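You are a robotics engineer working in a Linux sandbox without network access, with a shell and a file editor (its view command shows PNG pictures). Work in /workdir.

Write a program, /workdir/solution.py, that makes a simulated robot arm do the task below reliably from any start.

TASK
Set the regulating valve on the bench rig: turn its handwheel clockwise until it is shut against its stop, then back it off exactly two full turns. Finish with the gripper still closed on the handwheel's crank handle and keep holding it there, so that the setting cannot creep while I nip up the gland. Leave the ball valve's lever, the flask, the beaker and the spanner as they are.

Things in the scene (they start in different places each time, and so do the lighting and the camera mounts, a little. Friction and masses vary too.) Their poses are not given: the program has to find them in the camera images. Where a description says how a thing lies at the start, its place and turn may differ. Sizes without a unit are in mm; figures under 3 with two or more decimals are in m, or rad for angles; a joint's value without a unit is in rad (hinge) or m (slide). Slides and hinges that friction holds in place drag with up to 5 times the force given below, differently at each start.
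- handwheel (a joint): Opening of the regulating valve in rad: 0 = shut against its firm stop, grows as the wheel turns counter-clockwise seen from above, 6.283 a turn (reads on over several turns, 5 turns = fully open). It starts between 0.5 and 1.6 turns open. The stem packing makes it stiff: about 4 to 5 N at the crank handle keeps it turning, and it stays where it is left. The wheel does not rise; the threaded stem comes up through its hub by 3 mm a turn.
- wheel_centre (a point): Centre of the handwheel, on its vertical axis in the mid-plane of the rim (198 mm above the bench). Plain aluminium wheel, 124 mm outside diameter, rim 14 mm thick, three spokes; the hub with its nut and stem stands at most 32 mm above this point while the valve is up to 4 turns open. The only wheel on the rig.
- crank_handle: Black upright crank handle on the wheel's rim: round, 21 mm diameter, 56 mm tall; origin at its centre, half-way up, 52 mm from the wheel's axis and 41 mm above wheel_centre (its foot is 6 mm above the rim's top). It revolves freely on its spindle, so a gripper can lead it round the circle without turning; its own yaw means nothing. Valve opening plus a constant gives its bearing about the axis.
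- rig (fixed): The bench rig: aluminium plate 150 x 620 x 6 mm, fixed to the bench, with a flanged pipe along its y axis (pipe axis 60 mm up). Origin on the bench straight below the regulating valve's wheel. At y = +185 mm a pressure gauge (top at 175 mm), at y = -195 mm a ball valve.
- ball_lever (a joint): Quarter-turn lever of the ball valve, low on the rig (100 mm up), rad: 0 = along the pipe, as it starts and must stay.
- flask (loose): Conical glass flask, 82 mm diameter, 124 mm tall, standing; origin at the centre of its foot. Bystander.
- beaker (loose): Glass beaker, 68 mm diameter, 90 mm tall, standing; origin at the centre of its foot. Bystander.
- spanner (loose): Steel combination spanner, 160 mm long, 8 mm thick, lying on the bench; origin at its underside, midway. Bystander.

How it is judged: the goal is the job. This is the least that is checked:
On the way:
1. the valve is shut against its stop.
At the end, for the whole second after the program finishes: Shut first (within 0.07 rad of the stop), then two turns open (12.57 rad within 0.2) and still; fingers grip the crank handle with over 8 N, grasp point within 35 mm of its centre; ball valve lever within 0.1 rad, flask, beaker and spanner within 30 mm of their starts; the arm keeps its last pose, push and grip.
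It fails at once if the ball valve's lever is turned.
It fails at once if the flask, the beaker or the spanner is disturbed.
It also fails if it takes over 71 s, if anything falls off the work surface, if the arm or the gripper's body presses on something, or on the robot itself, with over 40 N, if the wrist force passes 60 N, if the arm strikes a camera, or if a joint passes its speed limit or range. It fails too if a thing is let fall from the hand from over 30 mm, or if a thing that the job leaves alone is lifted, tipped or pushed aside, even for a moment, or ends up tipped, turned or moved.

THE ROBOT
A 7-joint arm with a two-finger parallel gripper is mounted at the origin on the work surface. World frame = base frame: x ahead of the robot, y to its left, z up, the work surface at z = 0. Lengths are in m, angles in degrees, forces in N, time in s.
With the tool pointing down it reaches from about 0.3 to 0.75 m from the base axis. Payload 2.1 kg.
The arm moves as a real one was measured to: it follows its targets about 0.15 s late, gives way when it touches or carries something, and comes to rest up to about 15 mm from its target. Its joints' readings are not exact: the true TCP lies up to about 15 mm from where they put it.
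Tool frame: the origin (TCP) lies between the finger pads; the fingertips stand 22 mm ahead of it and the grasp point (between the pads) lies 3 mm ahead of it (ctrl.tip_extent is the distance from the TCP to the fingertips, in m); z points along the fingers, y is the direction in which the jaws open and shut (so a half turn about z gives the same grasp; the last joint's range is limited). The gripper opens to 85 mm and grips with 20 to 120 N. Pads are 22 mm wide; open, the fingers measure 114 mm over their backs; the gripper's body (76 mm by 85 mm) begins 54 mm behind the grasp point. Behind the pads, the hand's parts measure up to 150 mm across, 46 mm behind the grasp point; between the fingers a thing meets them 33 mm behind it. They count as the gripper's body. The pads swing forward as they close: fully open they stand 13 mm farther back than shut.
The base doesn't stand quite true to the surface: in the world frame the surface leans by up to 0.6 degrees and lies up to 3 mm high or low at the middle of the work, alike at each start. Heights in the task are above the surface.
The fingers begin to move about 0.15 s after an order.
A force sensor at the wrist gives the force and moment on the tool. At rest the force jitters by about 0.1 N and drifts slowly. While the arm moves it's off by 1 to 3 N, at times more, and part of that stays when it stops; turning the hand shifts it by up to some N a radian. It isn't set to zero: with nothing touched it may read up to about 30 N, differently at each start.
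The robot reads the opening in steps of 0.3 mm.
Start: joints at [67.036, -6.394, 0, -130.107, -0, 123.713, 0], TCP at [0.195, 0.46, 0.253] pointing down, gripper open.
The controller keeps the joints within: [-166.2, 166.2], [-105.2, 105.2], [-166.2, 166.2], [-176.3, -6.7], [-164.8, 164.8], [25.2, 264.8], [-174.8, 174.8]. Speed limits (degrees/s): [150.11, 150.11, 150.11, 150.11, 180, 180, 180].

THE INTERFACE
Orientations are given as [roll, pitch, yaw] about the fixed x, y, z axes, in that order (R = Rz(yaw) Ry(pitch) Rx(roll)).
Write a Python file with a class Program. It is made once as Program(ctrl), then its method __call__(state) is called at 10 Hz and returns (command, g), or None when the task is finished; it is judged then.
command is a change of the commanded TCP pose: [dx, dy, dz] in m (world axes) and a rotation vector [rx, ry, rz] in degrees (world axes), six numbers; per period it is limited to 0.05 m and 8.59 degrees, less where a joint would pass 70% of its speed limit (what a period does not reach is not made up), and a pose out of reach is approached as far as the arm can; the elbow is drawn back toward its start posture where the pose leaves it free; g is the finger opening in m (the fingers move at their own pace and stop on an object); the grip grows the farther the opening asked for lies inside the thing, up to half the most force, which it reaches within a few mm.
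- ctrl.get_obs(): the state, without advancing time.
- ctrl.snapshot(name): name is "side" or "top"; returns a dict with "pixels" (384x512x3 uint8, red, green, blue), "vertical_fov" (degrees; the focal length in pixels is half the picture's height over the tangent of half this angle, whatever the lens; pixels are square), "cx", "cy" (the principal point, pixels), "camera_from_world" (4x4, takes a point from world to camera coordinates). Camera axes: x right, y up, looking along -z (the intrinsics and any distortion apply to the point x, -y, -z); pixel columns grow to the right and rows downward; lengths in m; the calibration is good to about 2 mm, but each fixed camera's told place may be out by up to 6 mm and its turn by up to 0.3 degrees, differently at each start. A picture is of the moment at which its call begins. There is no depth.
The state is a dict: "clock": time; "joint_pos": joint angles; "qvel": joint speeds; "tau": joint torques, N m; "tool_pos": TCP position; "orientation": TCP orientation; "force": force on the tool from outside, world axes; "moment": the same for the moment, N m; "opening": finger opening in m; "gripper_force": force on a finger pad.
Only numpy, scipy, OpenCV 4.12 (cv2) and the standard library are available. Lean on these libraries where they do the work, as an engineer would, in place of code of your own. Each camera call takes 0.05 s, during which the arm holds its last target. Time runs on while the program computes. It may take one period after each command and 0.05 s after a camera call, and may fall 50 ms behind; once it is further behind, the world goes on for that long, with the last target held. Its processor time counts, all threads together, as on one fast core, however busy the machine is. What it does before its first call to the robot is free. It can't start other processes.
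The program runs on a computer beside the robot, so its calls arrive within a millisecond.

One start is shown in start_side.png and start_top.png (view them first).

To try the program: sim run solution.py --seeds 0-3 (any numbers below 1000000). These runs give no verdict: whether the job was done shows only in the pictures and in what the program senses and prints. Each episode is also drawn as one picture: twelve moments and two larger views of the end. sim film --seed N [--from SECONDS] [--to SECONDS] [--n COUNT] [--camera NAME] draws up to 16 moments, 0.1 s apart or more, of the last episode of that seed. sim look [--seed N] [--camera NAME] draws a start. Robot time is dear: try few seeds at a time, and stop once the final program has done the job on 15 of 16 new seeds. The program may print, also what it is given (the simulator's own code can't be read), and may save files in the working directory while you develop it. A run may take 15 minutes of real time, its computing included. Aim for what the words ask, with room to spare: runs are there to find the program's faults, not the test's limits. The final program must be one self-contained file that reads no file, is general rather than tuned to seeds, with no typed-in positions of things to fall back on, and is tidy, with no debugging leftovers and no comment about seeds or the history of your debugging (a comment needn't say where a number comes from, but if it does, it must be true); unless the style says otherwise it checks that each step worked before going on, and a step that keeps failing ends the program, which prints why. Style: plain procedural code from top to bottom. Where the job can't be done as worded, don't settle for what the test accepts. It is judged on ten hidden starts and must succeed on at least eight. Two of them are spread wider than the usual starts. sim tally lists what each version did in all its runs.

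View /workdir/start_side.png

View /workdir/start_top.png

```bash
cd /workdir; ls -la; sim --help; sim run --help; sim look --help; nproc; python3 -c "import cv2,scipy;print(cv2.__version__)"
```

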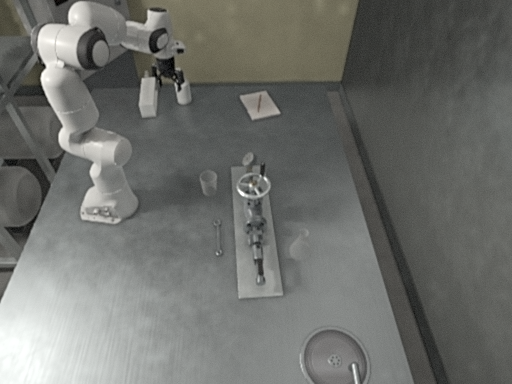

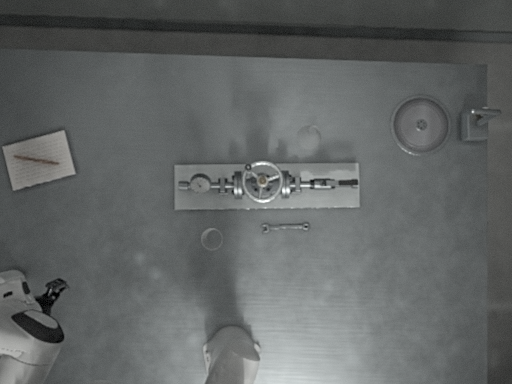

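```text
total 500
drwxr-xr-x  3 agent agent   4096 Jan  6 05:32 .
drwxr-xr-x 23 root  root    4096 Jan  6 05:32 ..
drwxr-xr-x  2 agent agent   4096 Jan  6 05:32 pics
-rw-r--r--  1 agent agent 259145 Jan  1  1970 start_side.png
-rw-r--r--  1 agent agent 234776 Jan  1  1970 start_top.png
usage: sim [-h] {run,look,film,tally} ...

positional arguments:
  {run,look,film,tally}

options:
  -h, --help            show this help message and exit
usage: sim run [-h] [--seeds SEEDS] [--film] program

positional arguments:
  program

options:
  -h, --help     show this help message and exit
  --seeds SEEDS
  --film
usage: sim look [-h] [--seed SEED] [--camera CAMERA]

options:
  -h, --help       show this help message and exit
  --seed SEED
  --camera CAMERA
4
4.12.0
```

```bash
cd /workdir; sim look --seed 1; sim look --seed 2 --camera top; ls pics; cat > grab.py <<'E'
import numpy as np, pickle, time, os
class Program:
    def __init__(s, ctrl):
        d={n:ctrl.snapshot(n) for n in ("side","top")}
        d['more']=[{n:ctrl.snapshot(n) for n in ("side","top")} for _ in range(3)]
        d['obs']=ctrl.get_obs()
        print(d['obs'], ctrl.tip_extent, [a for a in dir(ctrl) if a[0]!='_'])
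        for n in ("side","top"): print({k:v for k,v in d[n].items() if k!='pixels'})
        os.makedirs('data',exist_ok=True)
        pickle.dump(d,open('data/%d.pkl'%(time.time()*1e6),'wb'))
    def __call__(s,state): return None
E
sim run grab.py --seeds 0-1; ls data
```

```text
picture: /workdir/pics/look_1.png
picture: /workdir/pics/look_2.png
look_1.png
look_2.png
seed 0: ran (1.7 s)
  peaks (forces smoothed over 0.04 s; joint_speed as a share of its limit): {'wrist_N': 0.04, 'joint_speed': 0.0}
  printed:
    {'clock': 0.4, 'joint_pos': array([ 6.70362070e+01, -6.09224558e+00, -1.21578822e-04, -1.30069312e+02,
           -7.63109429e-05,  1.23721796e+02,  1.81804041e-05]), 'qvel': array([ 0.01697625, -0.01746725, -0.01031446,  0.05755814,  0.05016542,
           -0.00762769,  0.02014356]), 'tau': array([  0.08832889, -27.99145389,  -0.05704416,  23.53240203,
             0.70289081,   2.54636862,  -0.09119178]), 'tool_pos': array([0.19503191, 0.46027164, 0.25099294]), 'orientation': array([179.99994954,   0.25527021,  67.03611038]), 'force': array([ 2.56983749,  4.8591777 , -7.99566056]), 'moment': array([ 0.11534487, -0.14576334, -0.06010707]), 'gripper_force': 0.0, 'opening': 0.085428} 0.022 ['PlanningError', 'get_obs', 'snapshot', 'tip_extent']
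    {'vertical_fov': 55.098642284420166, 'cx': 248.42414212359319, 'cy': 188.99412609724396, 'camera_from_world': array([[ 0.99818037, -0.05981345,  0.00763559, -0.53522746],
           [ 0.03965322,  0.74652785,  0.66417151, -0.06880423],
           [-0.04542658, -0.66266018,  0.74754124, -1.49500981],
           [ 0.        ,  0.        ,  0.        ,  1.        ]])}
    {'vertical_fov': 50.69913322048962, 'cx': 259.8745751128268, 'cy': 192.90945174577382, 'camera_from_world': array([[-0.00736239, -0.99994822,  0.00702497, -0.07488429],
           [ 0.99708209, -0.00680713,  0.07603269, -0.54156776],
           [-0.07598093,  0.00756425,  0.99708058, -1.32420961],
           [ 0.        ,  0.        ,  0.        ,  1.        ]])}
seed 1: ran (1.7 s)
  peaks (forces smoothed over 0.04 s; joint_speed as a share of its limit): {'wrist_N': 0.04, 'joint_speed': 0.0}
  printed:
    {'clock': 0.4, 'joint_pos': array([ 6.70360588e+01, -6.09238361e+00, -4.20682469e-05, -1.30069130e+02,
           -1.10184939e-04,  1.23721970e+02, -2.54941029e-04]), 'qvel': array([ 0.022165  , -0.025836  ,  0.02144438,  0.01518795,  0.01108765,
            0.00717318,  0.03830041]), 'tau': array([ 4.53119251e-02, -2.79292925e+01, -1.20051719e-02,  2.35809340e+01,
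            6.55583121e-01,  2.57030186e+00, -8.21639142e-02]), 'tool_pos': array([0.19503345, 0.46027345, 0.25099584]), 'orientation': array([179.99991423,   0.25477628,  67.03633312]), 'force': array([ 0.79240825, -4.63087821, -2.09558305]), 'moment': array([-0.0465183 ,  0.01677771, -0.05532832]), 'gripper_force': 0.0, 'opening': 0.085428} 0.022 ['PlanningError', 'get_obs', 'snapshot', 'tip_extent']
    {'vertical_fov': 55.098642284420166, 'cx': 248.42414212359319, 'cy': 188.99412609724396, 'camera_from_world': array([[ 0.99608289, -0.08686796, -0.01651756, -0.5303771 ],
           [ 0.07632981,  0.75040431,  0.65655703, -0.09354376],
           [-0.04463892, -0.655246  ,  0.75409551, -1.49722855],
           [ 0.        ,  0.        ,  0.        ,  1.        ]])}
    {'vertical_fov': 50.69913322048962, 'cx': 259.8745751128268, 'cy': 192.90945174577382, 'camera_from_world': array([[-0.02013539, -0.99979427,  0.00244722, -0.05275984],
           [ 0.99615968, -0.01985347,  0.08527441, -0.53873805],
           [-0.08520828,  0.00415485,  0.9963545 , -1.3418364 ],
           [ 0.        ,  0.        ,  0.        ,  1.        ]])}
2 run
1799213561136248.pkl
1799213561876230.pkl
```

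```bash
cd /workdir; sed -i '/print/d' grab.py; sim run grab.py --seeds 2-19 >/dev/null; i=0; for f in $(ls data/*.pkl|sort); do mv $f data/s$i.pk; i=$((i+1)); done; ls data
cat > mont.py <<'E'
import pickle,numpy as np,cv2
D=[pickle.load(open(f'data/s{i}.pk','rb')) for i in range(20)]
for n in('top','side'):
    ims=[d[n]['pixels'][...,::-1] for d in D]
    cv2.imwrite(f'pics/m_{n}.png',np.vstack([np.hstack(ims[r*4:r*4+4]) for r in range(4)]))
E
python3 mont.py
```

View /workdir/pics/m_top.png

View /workdir/pics/m_side.png

```text
s0.pk
s1.pk
s10.pk
s11.pk
s12.pk
s13.pk
s14.pk
s15.pk
s16.pk
s17.pk
s18.pk
s19.pk
s2.pk
s3.pk
s4.pk
s5.pk
s6.pk
s7.pk
s8.pk
s9.pk
```

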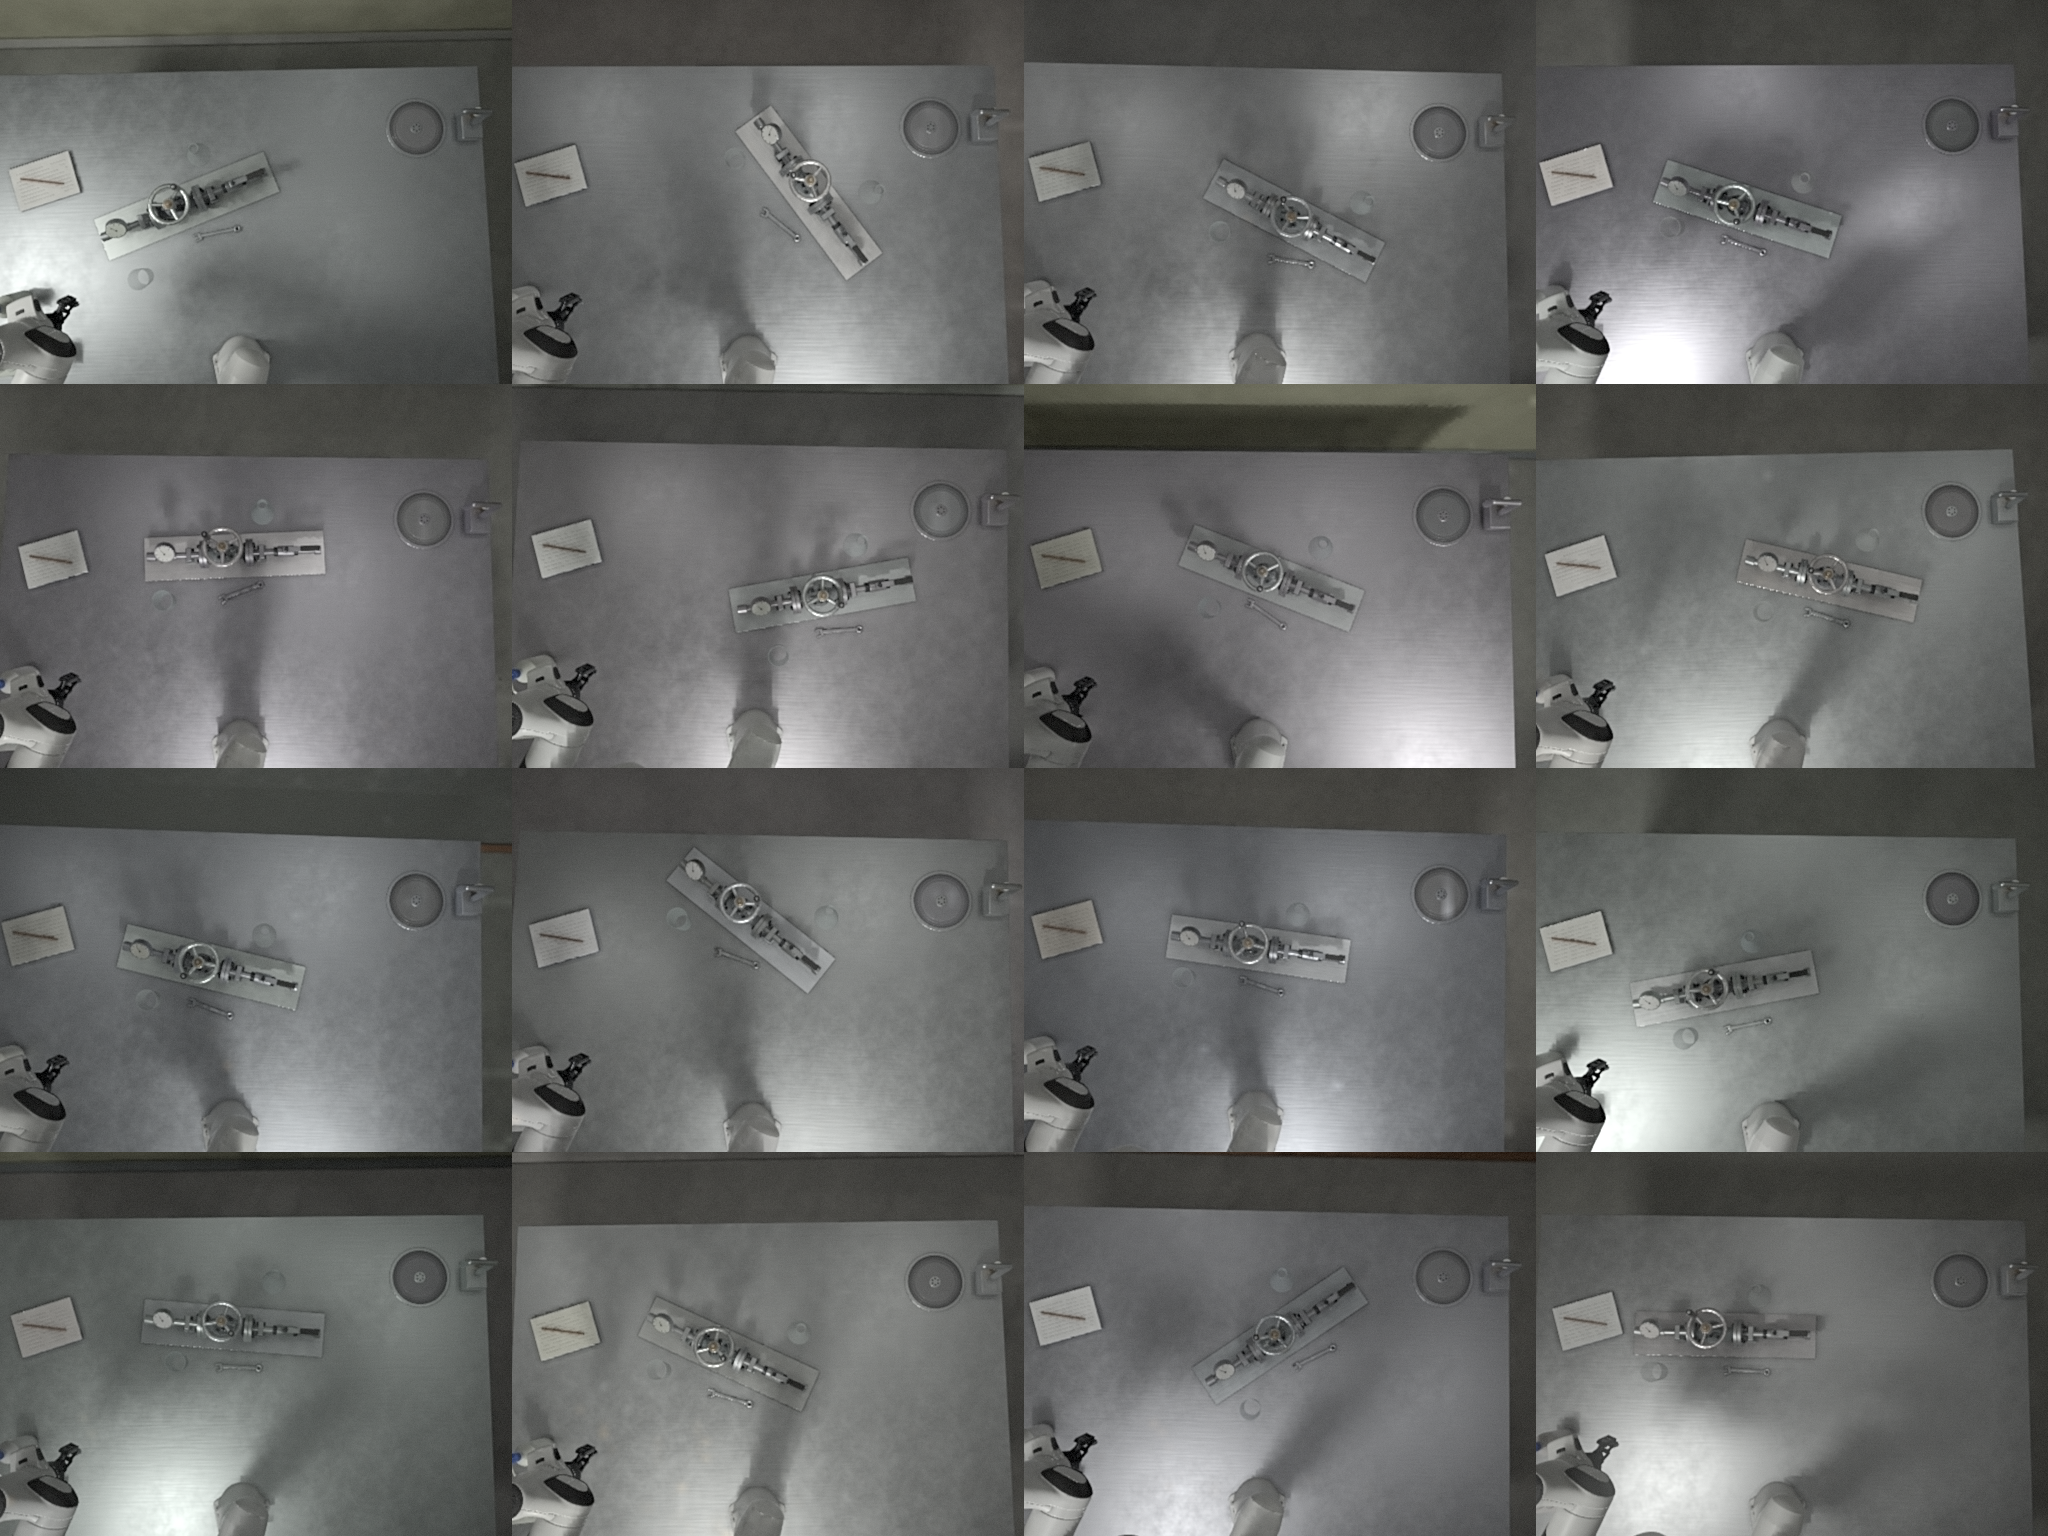

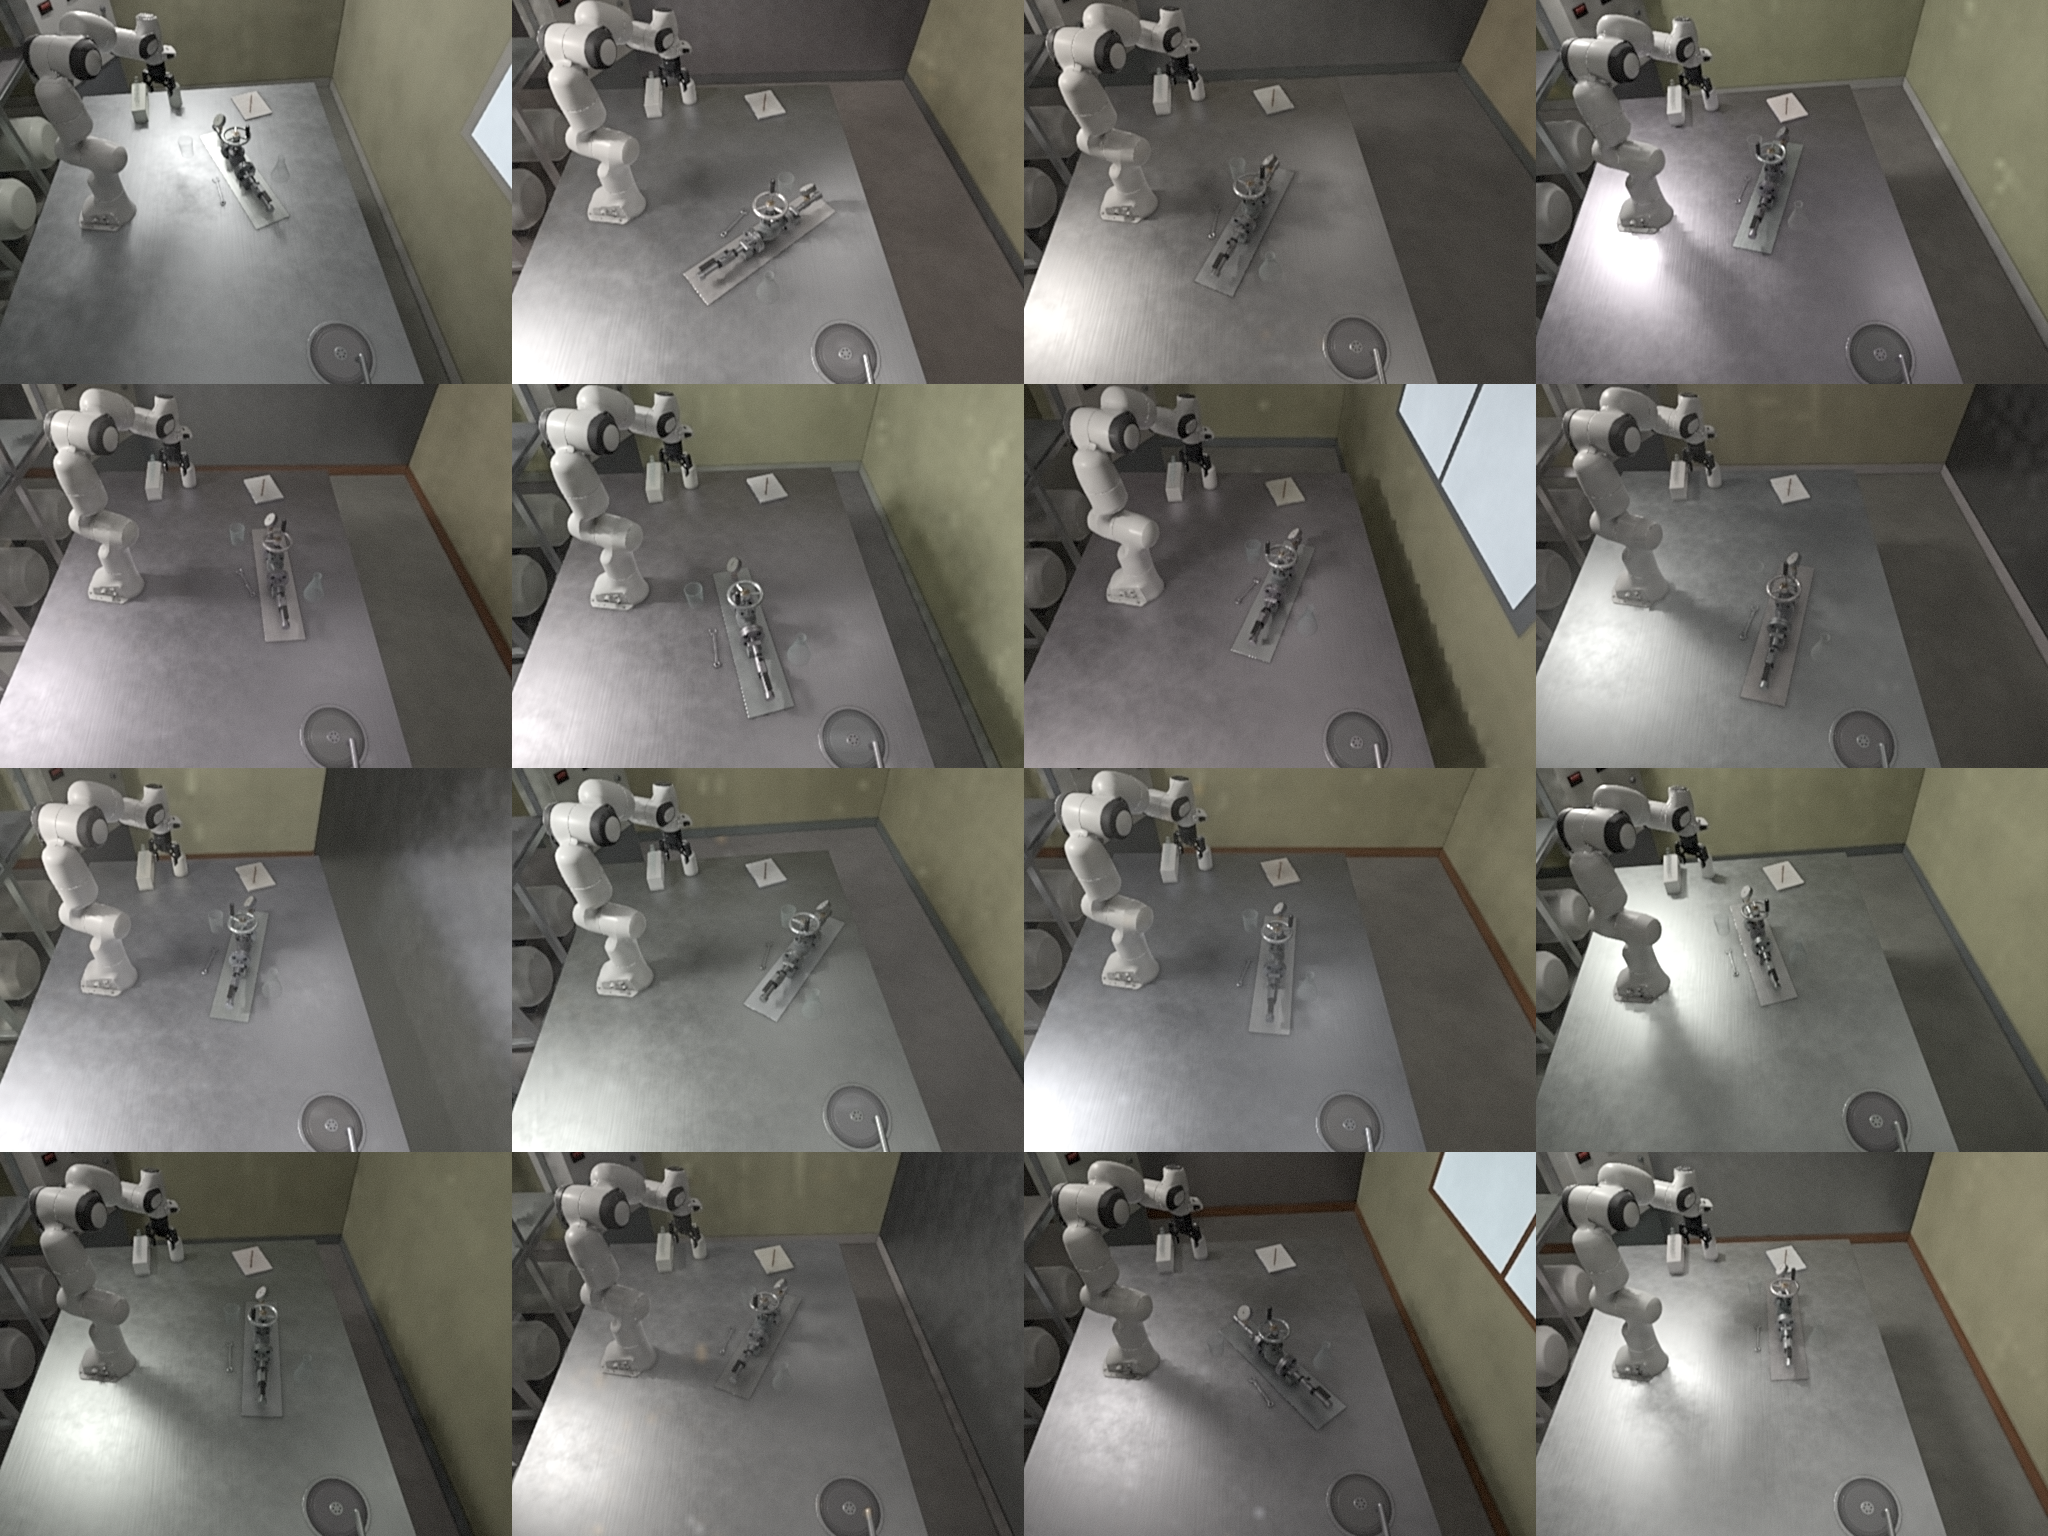

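```bash
cd /workdir; cat > p1.py <<'E'
import pickle,numpy as np,cv2
D=[pickle.load(open(f'data/s{i}.pk','rb')) for i in range(20)]
def project(s,P):
    T=s['camera_from_world'];c=P@T[:3,:3].T+T[:3,3]
    f=192/np.tan(np.radians(s['vertical_fov'])/2)
    return np.stack([s['cx']+f*c[...,0]/-c[...,2],s['cy']-f*c[...,1]/-c[...,2]],-1)
def samp(s,im,P):
    uv=project(s,P).astype(np.float32)
    return cv2.remap(im,uv[...,0],uv[...,1],cv2.INTER_LINEAR,borderMode=cv2.BORDER_REPLICATE)
if __name__=='__main__':
  out={'top':[],'side':[]}
  for d in D:
    xs=np.arange(.2,.9,.002);ys=np.arange(-.5,.5,.002)
    X,Y=np.meshgrid(xs,ys,indexing='ij');P=np.stack([X,Y,X*0+.2],-1)
    r=np.hypot(*np.mgrid[-40:41,-40:41])*.002
    k1=(abs(r-.055)<.004)*1.;k2=((abs(r-.042)<.003)|(abs(r-.068)<.003))*1.
    K=k1/k1.sum()-k2/k2.sum()
    res={}
    for n in out:
        im=np.mean([d[n]['pixels']]+[m[n]['pixels'] for m in d['more']],0).astype(np.float32)
        g=np.log(im.mean(-1)+5)
        S=cv2.filter2D(samp(d[n],g,P),-1,K)
        i,j=np.unravel_index(S.argmax(),S.shape);S2=S.copy();cv2.circle(S2,(j,i),15,0,-1)
        res[n]=P[i,j]
        print(n,P[i,j].round(3),S.max().round(2),S2.max().round(2),end=' | ')
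        u,v=project(d[n],res['top']).round().astype(int)
        out[n].append(cv2.resize(im[v-36:v+28,u-32:u+32,::-1],None,fx=6,fy=6,interpolation=cv2.INTER_CUBIC)*1.3)
    print()
  for n in out: cv2.imwrite(f'pics/c_{n}.png',np.vstack([np.hstack(out[n][r*5:r*5+5]) for r in range(4)]))
E
python3 p1.py
```

View /workdir/pics/c_top.png

View /workdir/pics/c_side.png

```text
top [0.494 0.208 0.2  ] 0.38 0.28 | side [0.478 0.188 0.2  ] 0.23 0.21 | 
top [ 0.562 -0.186  0.2  ] 0.28 0.14 | side [ 0.554 -0.186  0.2  ] 0.45 0.14 | 
top [ 0.458 -0.098  0.2  ] 0.25 0.17 | side [ 0.458 -0.092  0.2  ] 0.34 0.13 | 
top [0.482 0.108 0.2  ] 0.47 0.37 | side [0.48  0.114 0.2  ] 0.37 0.16 | 
top [0.616 0.054 0.2  ] 0.32 0.24 | side [0.614 0.056 0.2  ] 0.25 0.16 | 
top [ 0.454 -0.204  0.2  ] 0.28 0.23 | side [ 0.458 -0.198  0.2  ] 0.46 0.16 | 
top [ 0.544 -0.018  0.2  ] 0.27 0.24 | side [ 0.55 -0.01  0.2 ] 0.29 0.14 | 
top [ 0.536 -0.166  0.2  ] 0.18 0.18 | side [ 0.526 -0.16   0.2  ] 0.29 0.13 | 
top [0.514 0.096 0.2  ] 0.45 0.2 | side [0.512 0.09  0.2  ] 0.33 0.11 | 
top [0.69  0.044 0.2  ] 0.43 0.26 | side [0.686 0.052 0.2  ] 0.36 0.12 | 
top [0.552 0.028 0.2  ] 0.34 0.21 | side [0.548 0.04  0.2  ] 0.26 0.14 | 
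top [0.2   0.498 0.2  ] 0.46 0.3 | side [0.412 0.178 0.2  ] 0.19 0.16 | 
top [0.594 0.05  0.2  ] 0.33 0.31 | side [0.586 0.05  0.2  ] 0.47 0.15 | 
top [0.516 0.116 0.2  ] 0.33 0.2 | side [0.524 0.122 0.2  ] 0.29 0.11 | 
top [0.208 0.498 0.2  ] 0.25 0.23 | side [ 0.534 -0.052  0.2  ] 0.32 0.18 | 
top [0.558 0.214 0.2  ] 0.41 0.25 | side [0.556 0.212 0.2  ] 0.28 0.14 | 
top [ 0.512 -0.18   0.2  ] 0.27 0.11 | side [ 0.516 -0.182  0.2  ] 0.37 0.14 | 
top [0.502 0.086 0.2  ] 0.51 0.45 | side [0.504 0.09  0.2  ] 0.43 0.16 | 
top [0.2   0.498 0.2  ] 0.35 0.19 | side [ 0.576 -0.012  0.2  ] 0.37 0.15 | 
top [0.656 0.02  0.2  ] 0.4 0.2 | side [0.656 0.016 0.2  ] 0.46 0.16 | 
[ WARN:0@0.713] global loadsave.cpp:1063 imwrite_ Unsupported depth image for selected encoder is fallbacked to CV_8U.
```

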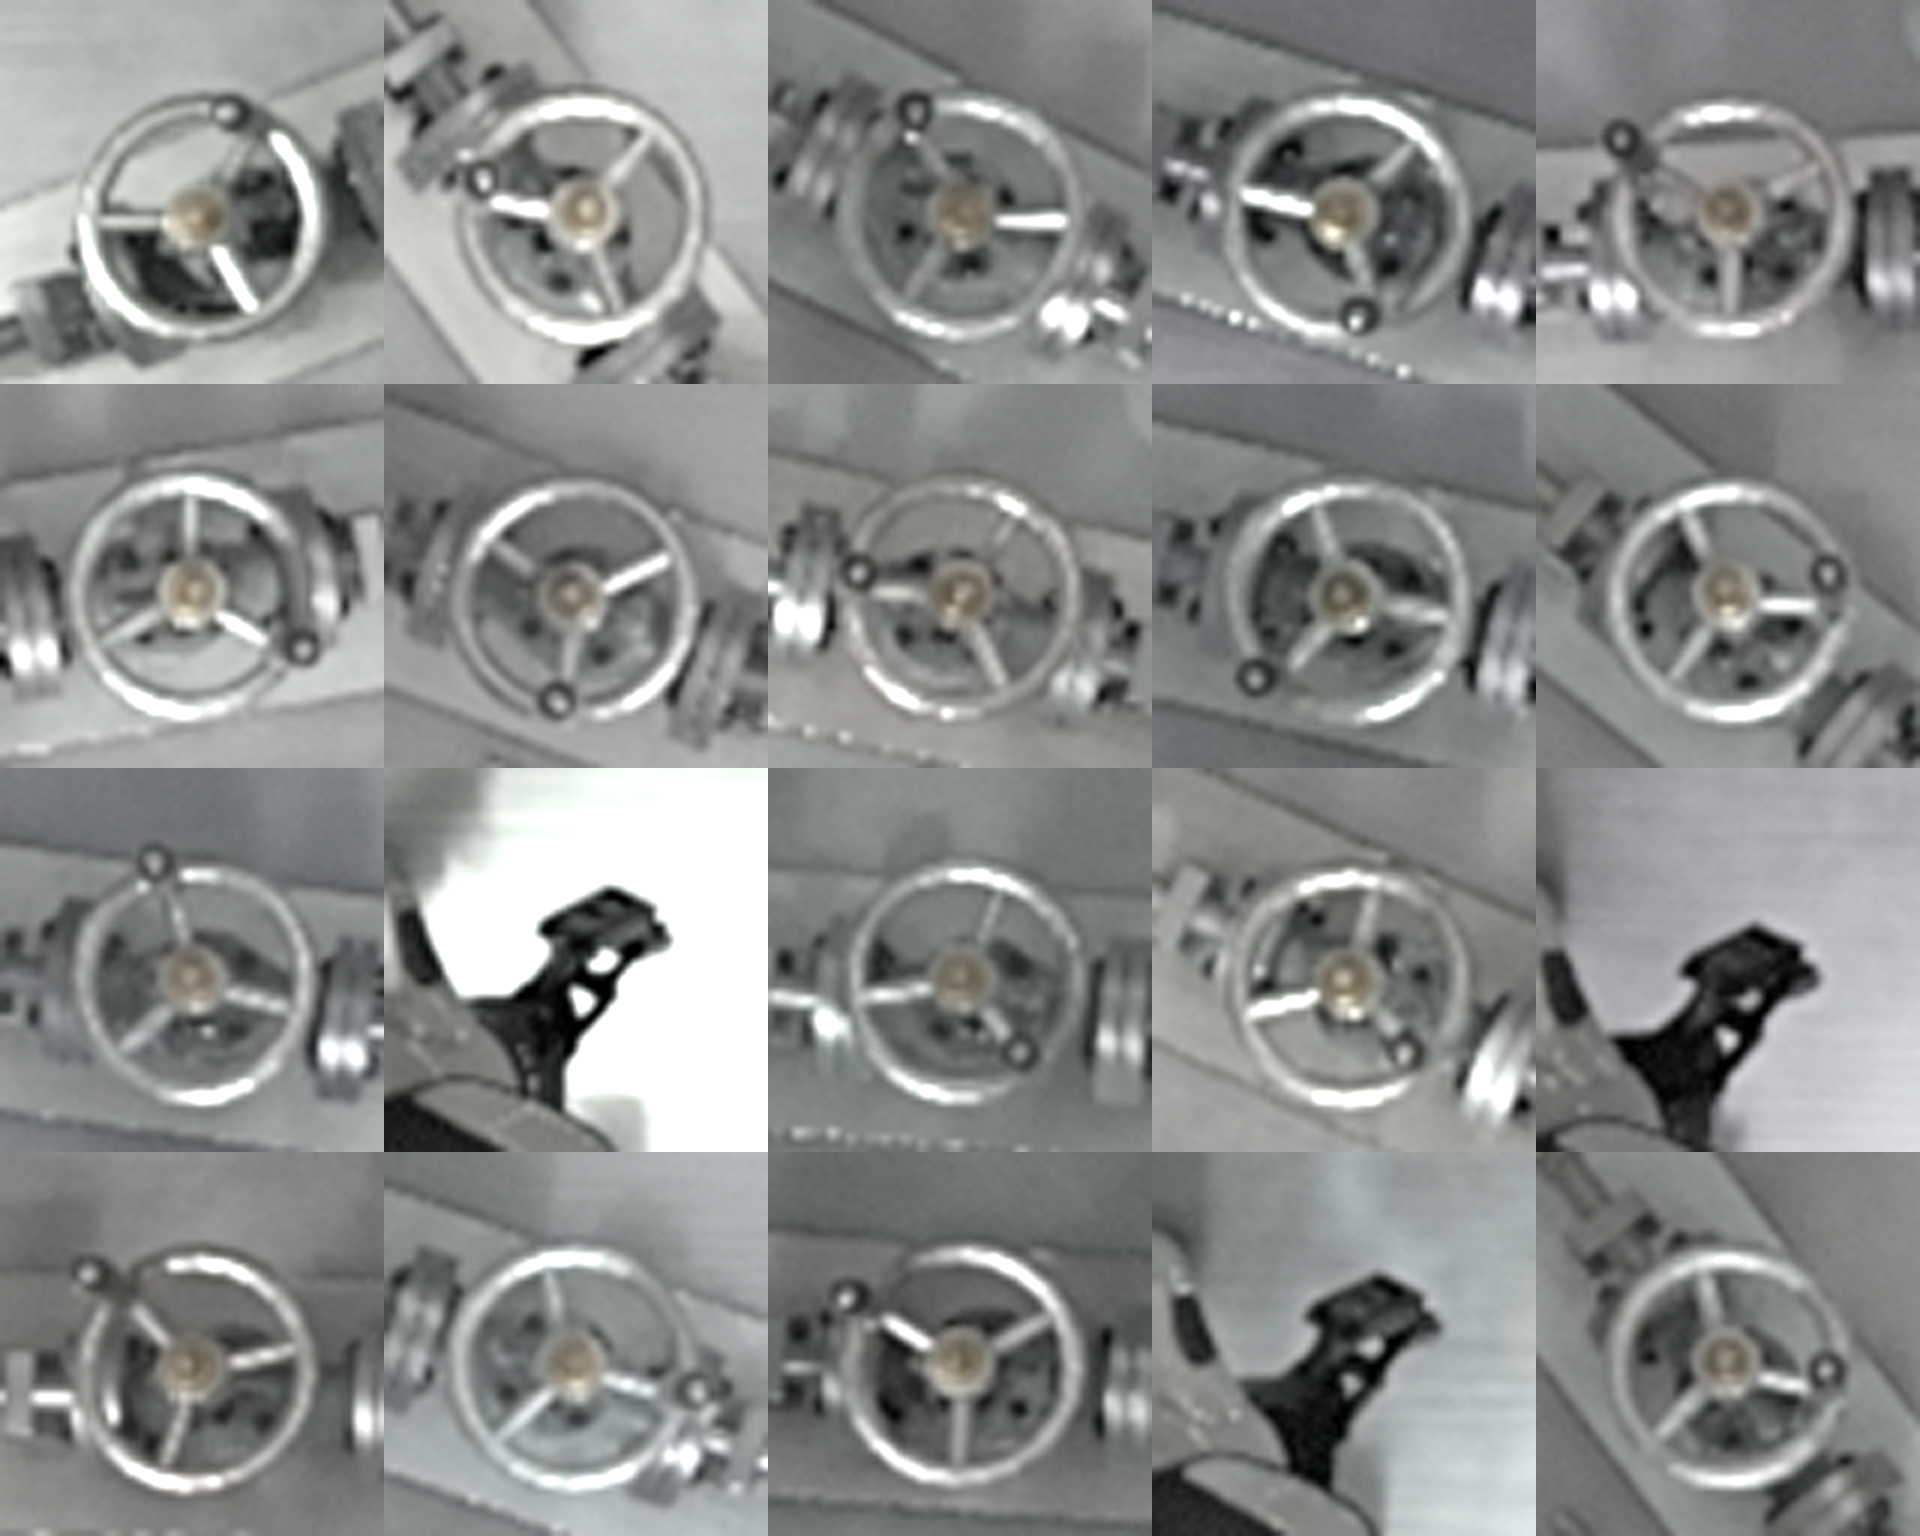

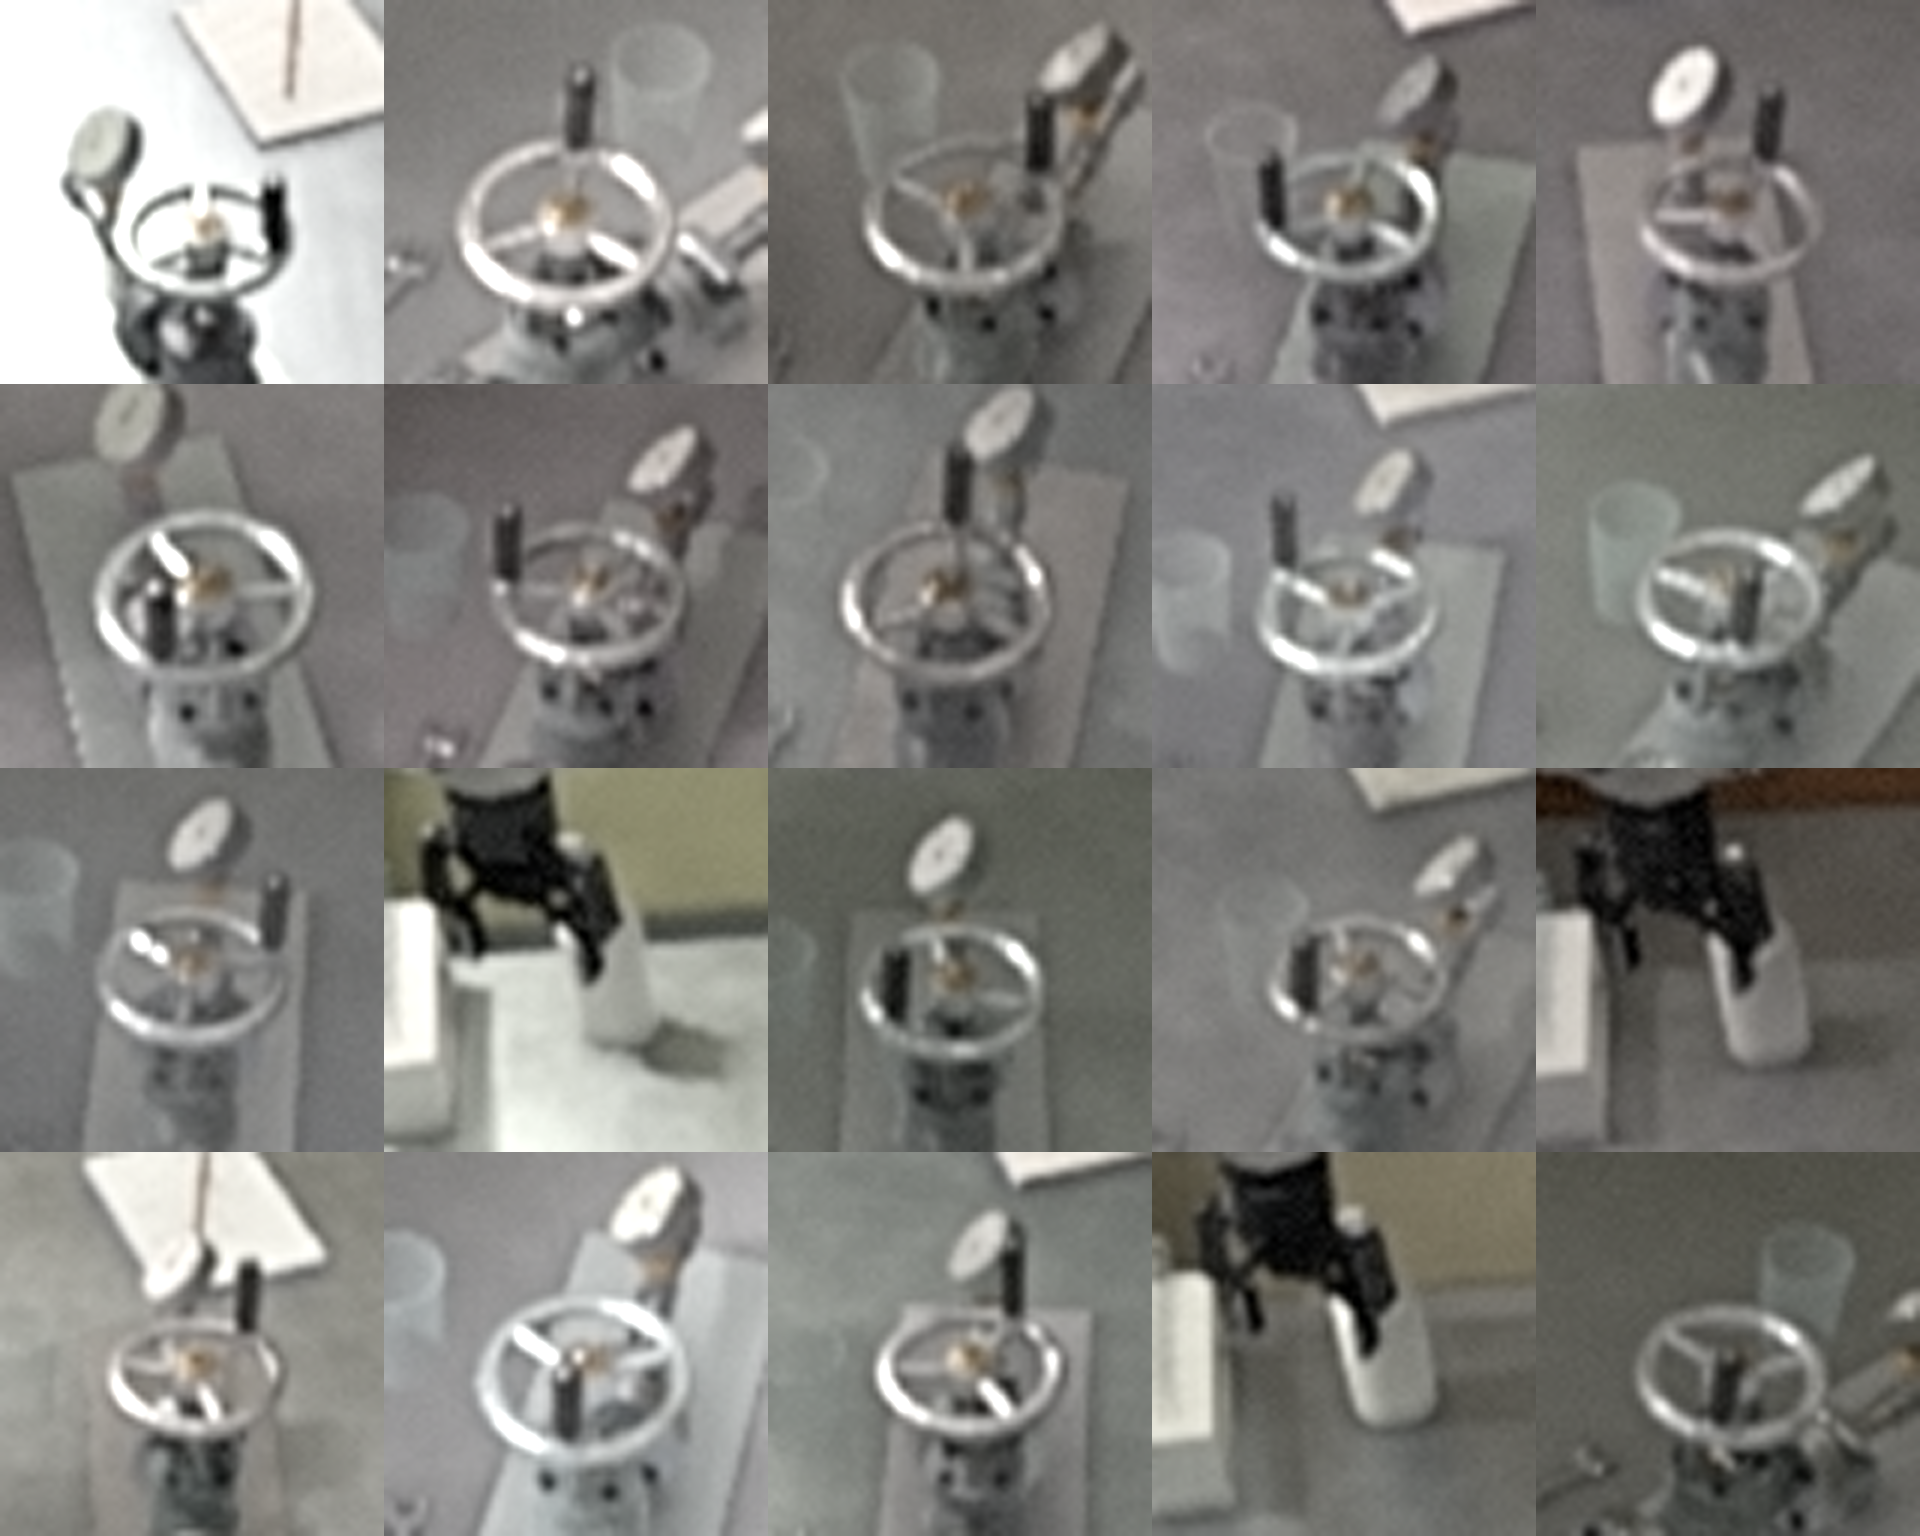

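```bash
cd /workdir; cat > vis.py <<'E'
import cv2
import numpy as np

WHEEL_Z = 0.198
RIM_R = 0.055           # middle of the rim's section
NUT_Z = 0.218
CRANK_R = 0.052
HANDLE_Z = 0.239
HANDLE_TOP = 0.267
HANDLE_D = 0.021


def unit(angle):
    """Horizontal unit vector(s) at the given bearing(s)."""
    return np.stack([np.cos(angle), np.sin(angle), np.zeros_like(angle)], -1)


def photograph(ctrl, name, count=3):
    """Average a few pictures; add a log-brightness image and a brass-colour image."""
    shots = [ctrl.snapshot(name) for _ in range(count)]
    rgb = np.mean([s["pixels"] for s in shots], 0).astype(np.float32) + 8
    return dict(shots[0], grey=np.log(rgb.mean(-1)), brass=np.log(rgb[..., 0] / rgb[..., 2]))


def sample(view, layer, points):
    """Values of an image layer where a 2-D array of world points appears."""
    pose = view["camera_from_world"]
    p = points @ pose[:3, :3].T + pose[:3, 3]
    focal = view[layer].shape[0] / 2 / np.tan(np.radians(view["vertical_fov"]) / 2)
    u = view["cx"] - focal * p[..., 0] / p[..., 2]
    v = view["cy"] + focal * p[..., 1] / p[..., 2]
    return cv2.remap(view[layer], u.astype(np.float32), v.astype(np.float32),
                     cv2.INTER_LINEAR, borderMode=cv2.BORDER_REPLICATE)


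def plane(xs, ys, z):
    x, y = np.meshgrid(xs, ys, indexing="ij")
    return np.stack([x, y, np.full_like(x, z)], -1)


def best_rim(view, near, span, step):
    """Centre within `span` of `near` around which the rim stands out best, and that score."""
    shifts = np.arange(-span, span + step / 2, step)
    centres = plane(near[0] + shifts, near[1] + shifts, WHEEL_Z + 0.003).reshape(-1, 1, 3)
    rays = unit(np.linspace(0, 2 * np.pi, 48, endpoint=False))
    inner, rim, outer = (sample(view, "grey", centres + (RIM_R + d) * rays) for d in (-0.008, 0, 0.008))
    score = (np.tanh((rim - inner) / 0.15) + np.tanh((rim - outer) / 0.15)).mean(1) / 2
    return centres[score.argmax(), 0] * [1, 1, 0], score.max()


def find_wheel(top):
    """The wheel's axis: the brass-coloured spot within reach that has a rim round it."""
    grid = plane(np.arange(0.15, 0.85, 0.003), np.arange(-0.6, 0.6, 0.003), NUT_Z)
    brass = sample(top, "brass", grid)
    spot = cv2.GaussianBlur(brass, (0, 0), 2) - cv2.GaussianBlur(brass, (0, 0), 6)
    peaks = np.argwhere(spot == cv2.dilate(spot, np.ones((11, 11))))
    peaks = sorted(map(tuple, peaks), key=lambda ij: -spot[ij])[:8]
    al=[(best_rim(top, grid[ij], 0.006, 0.001),spot[ij]) for ij in peaks]
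    if DBG: print([(round(float(a[0][1]),2),round(float(a[1]),2)) for a in al[:4]], round(max(a[0][1] for a in al[1:]),2))
    return max((a[0] for a in al), key=lambda found: found[1])
DBG=False

def find_crank(top, top_axis, side, side_axis):
    """Bearing of the crank handle, and its lead in score over any other bearing."""
    bearings = np.radians(np.arange(360.0))
    rays = unit(bearings)[:, None]
    up = np.array([0, 0, 1.0])
    # From above: a dark ring round the bright end of its spindle, at the end of a spoke.
    cap = top_axis + CRANK_R * rays + (HANDLE_TOP - 0.002) * up
    circle = unit(np.linspace(0, 2 * np.pi, 16, endpoint=False))
    middle, ring, beyond = (sample(top, "grey", cap + r * circle) for r in (0.001, 0.008, 0.014))
    from_above = np.tanh((middle - ring) / 0.3).mean(1) + np.tanh((beyond - ring) / 0.3).mean(1)
    # From the side: an upright bar, darker than what lies left and right of it.
    bar = side_axis + CRANK_R * rays + (HANDLE_Z + np.linspace(-0.018, 0.018, 9))[:, None] * up
    across = 0.015 * side["camera_from_world"][0, :3]
    left, dark, right = (sample(side, "grey", bar + k * across) for k in (-1, 0, 1))
    from_side = np.tanh((np.minimum(left, right) - dark) / 0.5).mean(1)
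    score = from_above + from_side
    best = score.argmax()
    def lead(s):
        return s[best] - np.roll(s, -best)[25:-25].max()
    if DBG: print('   ',best,from_above.argmax(),from_side.argmax(),np.round([score[best],lead(score),lead(from_above),lead(from_side)],2))
    return bearings[best], lead(score)
E
cat > p2.py <<'E'
import vis,pickle,time,glob,sys
from vis import *
vis.DBG=True
class C:
    def __init__(s,d): s.d=d;s.i=0
    def snapshot(s,n): s.i+=1; return s.d['more'][s.i%3][n]
out=[]
for i in range(20):
    c=C(pickle.load(open(f'data/s{i}.pk','rb')))
    t=time.time()
    top,side=photograph(c,'top'),photograph(c,'side')
    a,s=find_wheel(top); b,s2=best_rim(side,a,.02,.001)
    th,l=find_crank(top,a,side,b)
    print('   ',i,a.round(3),((b-a)*1e3).round(),round(s2,2),round(time.time()-t,2))
    g=np.linspace(.09,-.09,180)
    im=np.hstack([np.exp(sample(top,'grey',plane(a[0]+g,a[1]+g,z))) for z in (.2,.265)]).clip(0,255).astype('u1')
    im=cv2.cvtColor(im,cv2.COLOR_GRAY2BGR);cv2.circle(im,(90,90),62,(0,0,255));cv2.circle(im,(int(270-52*np.sin(th)),int(90-52*np.cos(th))),12,(0,255,0));out.append(im)
cv2.imwrite('pics/det.png',np.vstack([np.hstack(out[r*4:r*4+4]) for r in range(5)]))
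E
python3 p2.py
```

View /workdir/pics/det.png

```text
[(0.7, 0.14), (0.01, 0.04), (0.11, 0.04), (0.15, 0.02)] 0.15
    330 331 327 [2.55 1.56 0.55 0.31]
    0 [0.494 0.205 0.   ] [ 5. -8.  0.] 0.42 0.03
[(0.77, 0.11), (0.09, 0.06), (0.13, 0.05), (0.1, 0.05)] 0.13
    79 80 73 [2.25 1.59 0.91 0.5 ]
    1 [ 0.563 -0.187  0.   ] [-9.  0.  0.] 0.84 0.03
[(0.76, 0.15), (0.07, 0.06), (0.13, 0.06), (0.13, 0.02)] 0.16
    27 27 22 [2.17 1.25 0.38 0.58]
    2 [ 0.459 -0.096  0.   ] [0. 3. 0.] 0.66 0.03
[(0.8, 0.15), (-0.02, 0.05), (0.11, 0.04), (0.05, 0.02)] 0.18
    197 197 206 [2.72 1.44 0.49 0.35]
    3 [0.484 0.108 0.   ] [-3.  4.  0.] 0.64 0.03
[(0.76, 0.13), (0.07, 0.06), (0.12, 0.05), (0.06, 0.01)] 0.12
    61 61 54 [2.57 1.85 1.04 0.37]
    4 [0.616 0.053 0.   ] [-3.  2.  0.] 0.63 0.02
[(0.73, 0.12), (0.13, 0.05), (0.1, 0.04), (0.1, 0.04)] 0.23
    243 243 243 [2.63 2.09 0.97 0.55]
    5 [ 0.456 -0.2    0.   ] [1. 0. 0.] 0.92 0.02
[(0.83, 0.09), (0.02, 0.06), (0.1, 0.05), (0.12, 0.05)] 0.19
    175 175 183 [2.53 1.62 1.06 0.12]
    6 [ 0.546 -0.018  0.   ] [3. 8. 0.] 0.74 0.02
[(0.77, 0.11), (0.08, 0.05), (0.06, 0.05), (0.15, 0.04)] 0.15
    83 83 82 [2.63 1.35 0.91 0.29]
    7 [ 0.54  -0.162  0.   ] [-14.   2.   0.] 0.78 0.02
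[(0.87, 0.12), (0.07, 0.06), (0.13, 0.05), (0.16, 0.03)] 0.16
    140 140 142 [2.61 2.1  1.3  0.41]
    8 [0.514 0.096 0.   ] [-1. -7.  0.] 0.72 0.03
[(0.85, 0.12), (0.11, 0.05), (0.04, 0.04), (0.07, 0.02)] 0.13
    267 266 275 [1.62 0.77 0.04 0.61]
    9 [0.691 0.042 0.   ] [-5.  9.  0.] 0.77 0.03
[(0.89, 0.12), (0.05, 0.05), (0.08, 0.05), (0.16, 0.04)] 0.2
    17 17 6 [2.32 1.56 0.93 0.07]
    10 [0.553 0.026 0.   ] [-3. 14.  0.] 0.61 0.02
[(0.48, 0.12), (0.1, 0.05), (0.11, 0.05), (0.09, 0.05)] 0.2
    334 334 334 [2.01 0.79 0.23 0.28]
    11 [0.44  0.185 0.   ] [-9.  1.  0.] 0.24 0.02
[(0.88, 0.13), (0.07, 0.05), (0.09, 0.04), (0.16, 0.04)] 0.16
    217 217 223 [2.29 1.84 0.73 0.76]
    12 [0.595 0.047 0.   ] [-10.   2.   0.] 0.83 0.02
[(0.77, 0.13), (0.03, 0.06), (0.12, 0.06), (0.07, 0.03)] 0.12
    224 224 228 [2.5  1.95 0.97 0.68]
    13 [0.517 0.115 0.   ] [7. 7. 0.] 0.67 0.03
[(0.77, 0.13), (0.06, 0.05), (0.14, 0.04), (0.08, 0.04)] 0.23
    104 104 103 [2.45 1.9  0.78 0.82]
    14 [ 0.534 -0.044  0.   ] [-1. -9.  0.] 0.71 0.03
[(0.82, 0.12), (0.09, 0.04), (0.06, 0.04), (0.14, 0.04)] 0.14
    39 39 39 [2.31 0.88 0.3  0.3 ]
    15 [0.555 0.215 0.   ] [ 1. -4.  0.] 0.65 0.03
[(0.78, 0.14), (0.04, 0.04), (0.16, 0.04), (0.1, 0.03)] 0.18
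    256 256 257 [2.24 1.22 0.62 0.24]
    16 [ 0.513 -0.178  0.   ] [ 2. -5.  0.] 0.87 0.03
[(0.84, 0.14), (0.15, 0.05), (0.19, 0.05), (0.09, 0.02)] 0.19
    56 57 53 [2.32 1.62 0.71 0.67]
    17 [0.503 0.084 0.   ] [1. 5. 0.] 0.8 0.03
[(0.72, 0.17), (0.05, 0.05), (0.12, 0.05), (0.01, 0.02)] 0.2
    165 165 171 [2.34 1.99 0.77 0.12]
    18 [ 0.578 -0.022  0.   ] [-3. 11.  0.] 0.72 0.03
[(0.82, 0.11), (0.11, 0.05), (0.16, 0.04), (0.04, 0.02)] 0.16
    257 257 259 [2.17 1.65 0.74 0.62]
    19 [0.656 0.018 0.   ] [-1. -2.  0.] 0.89 0.03
```

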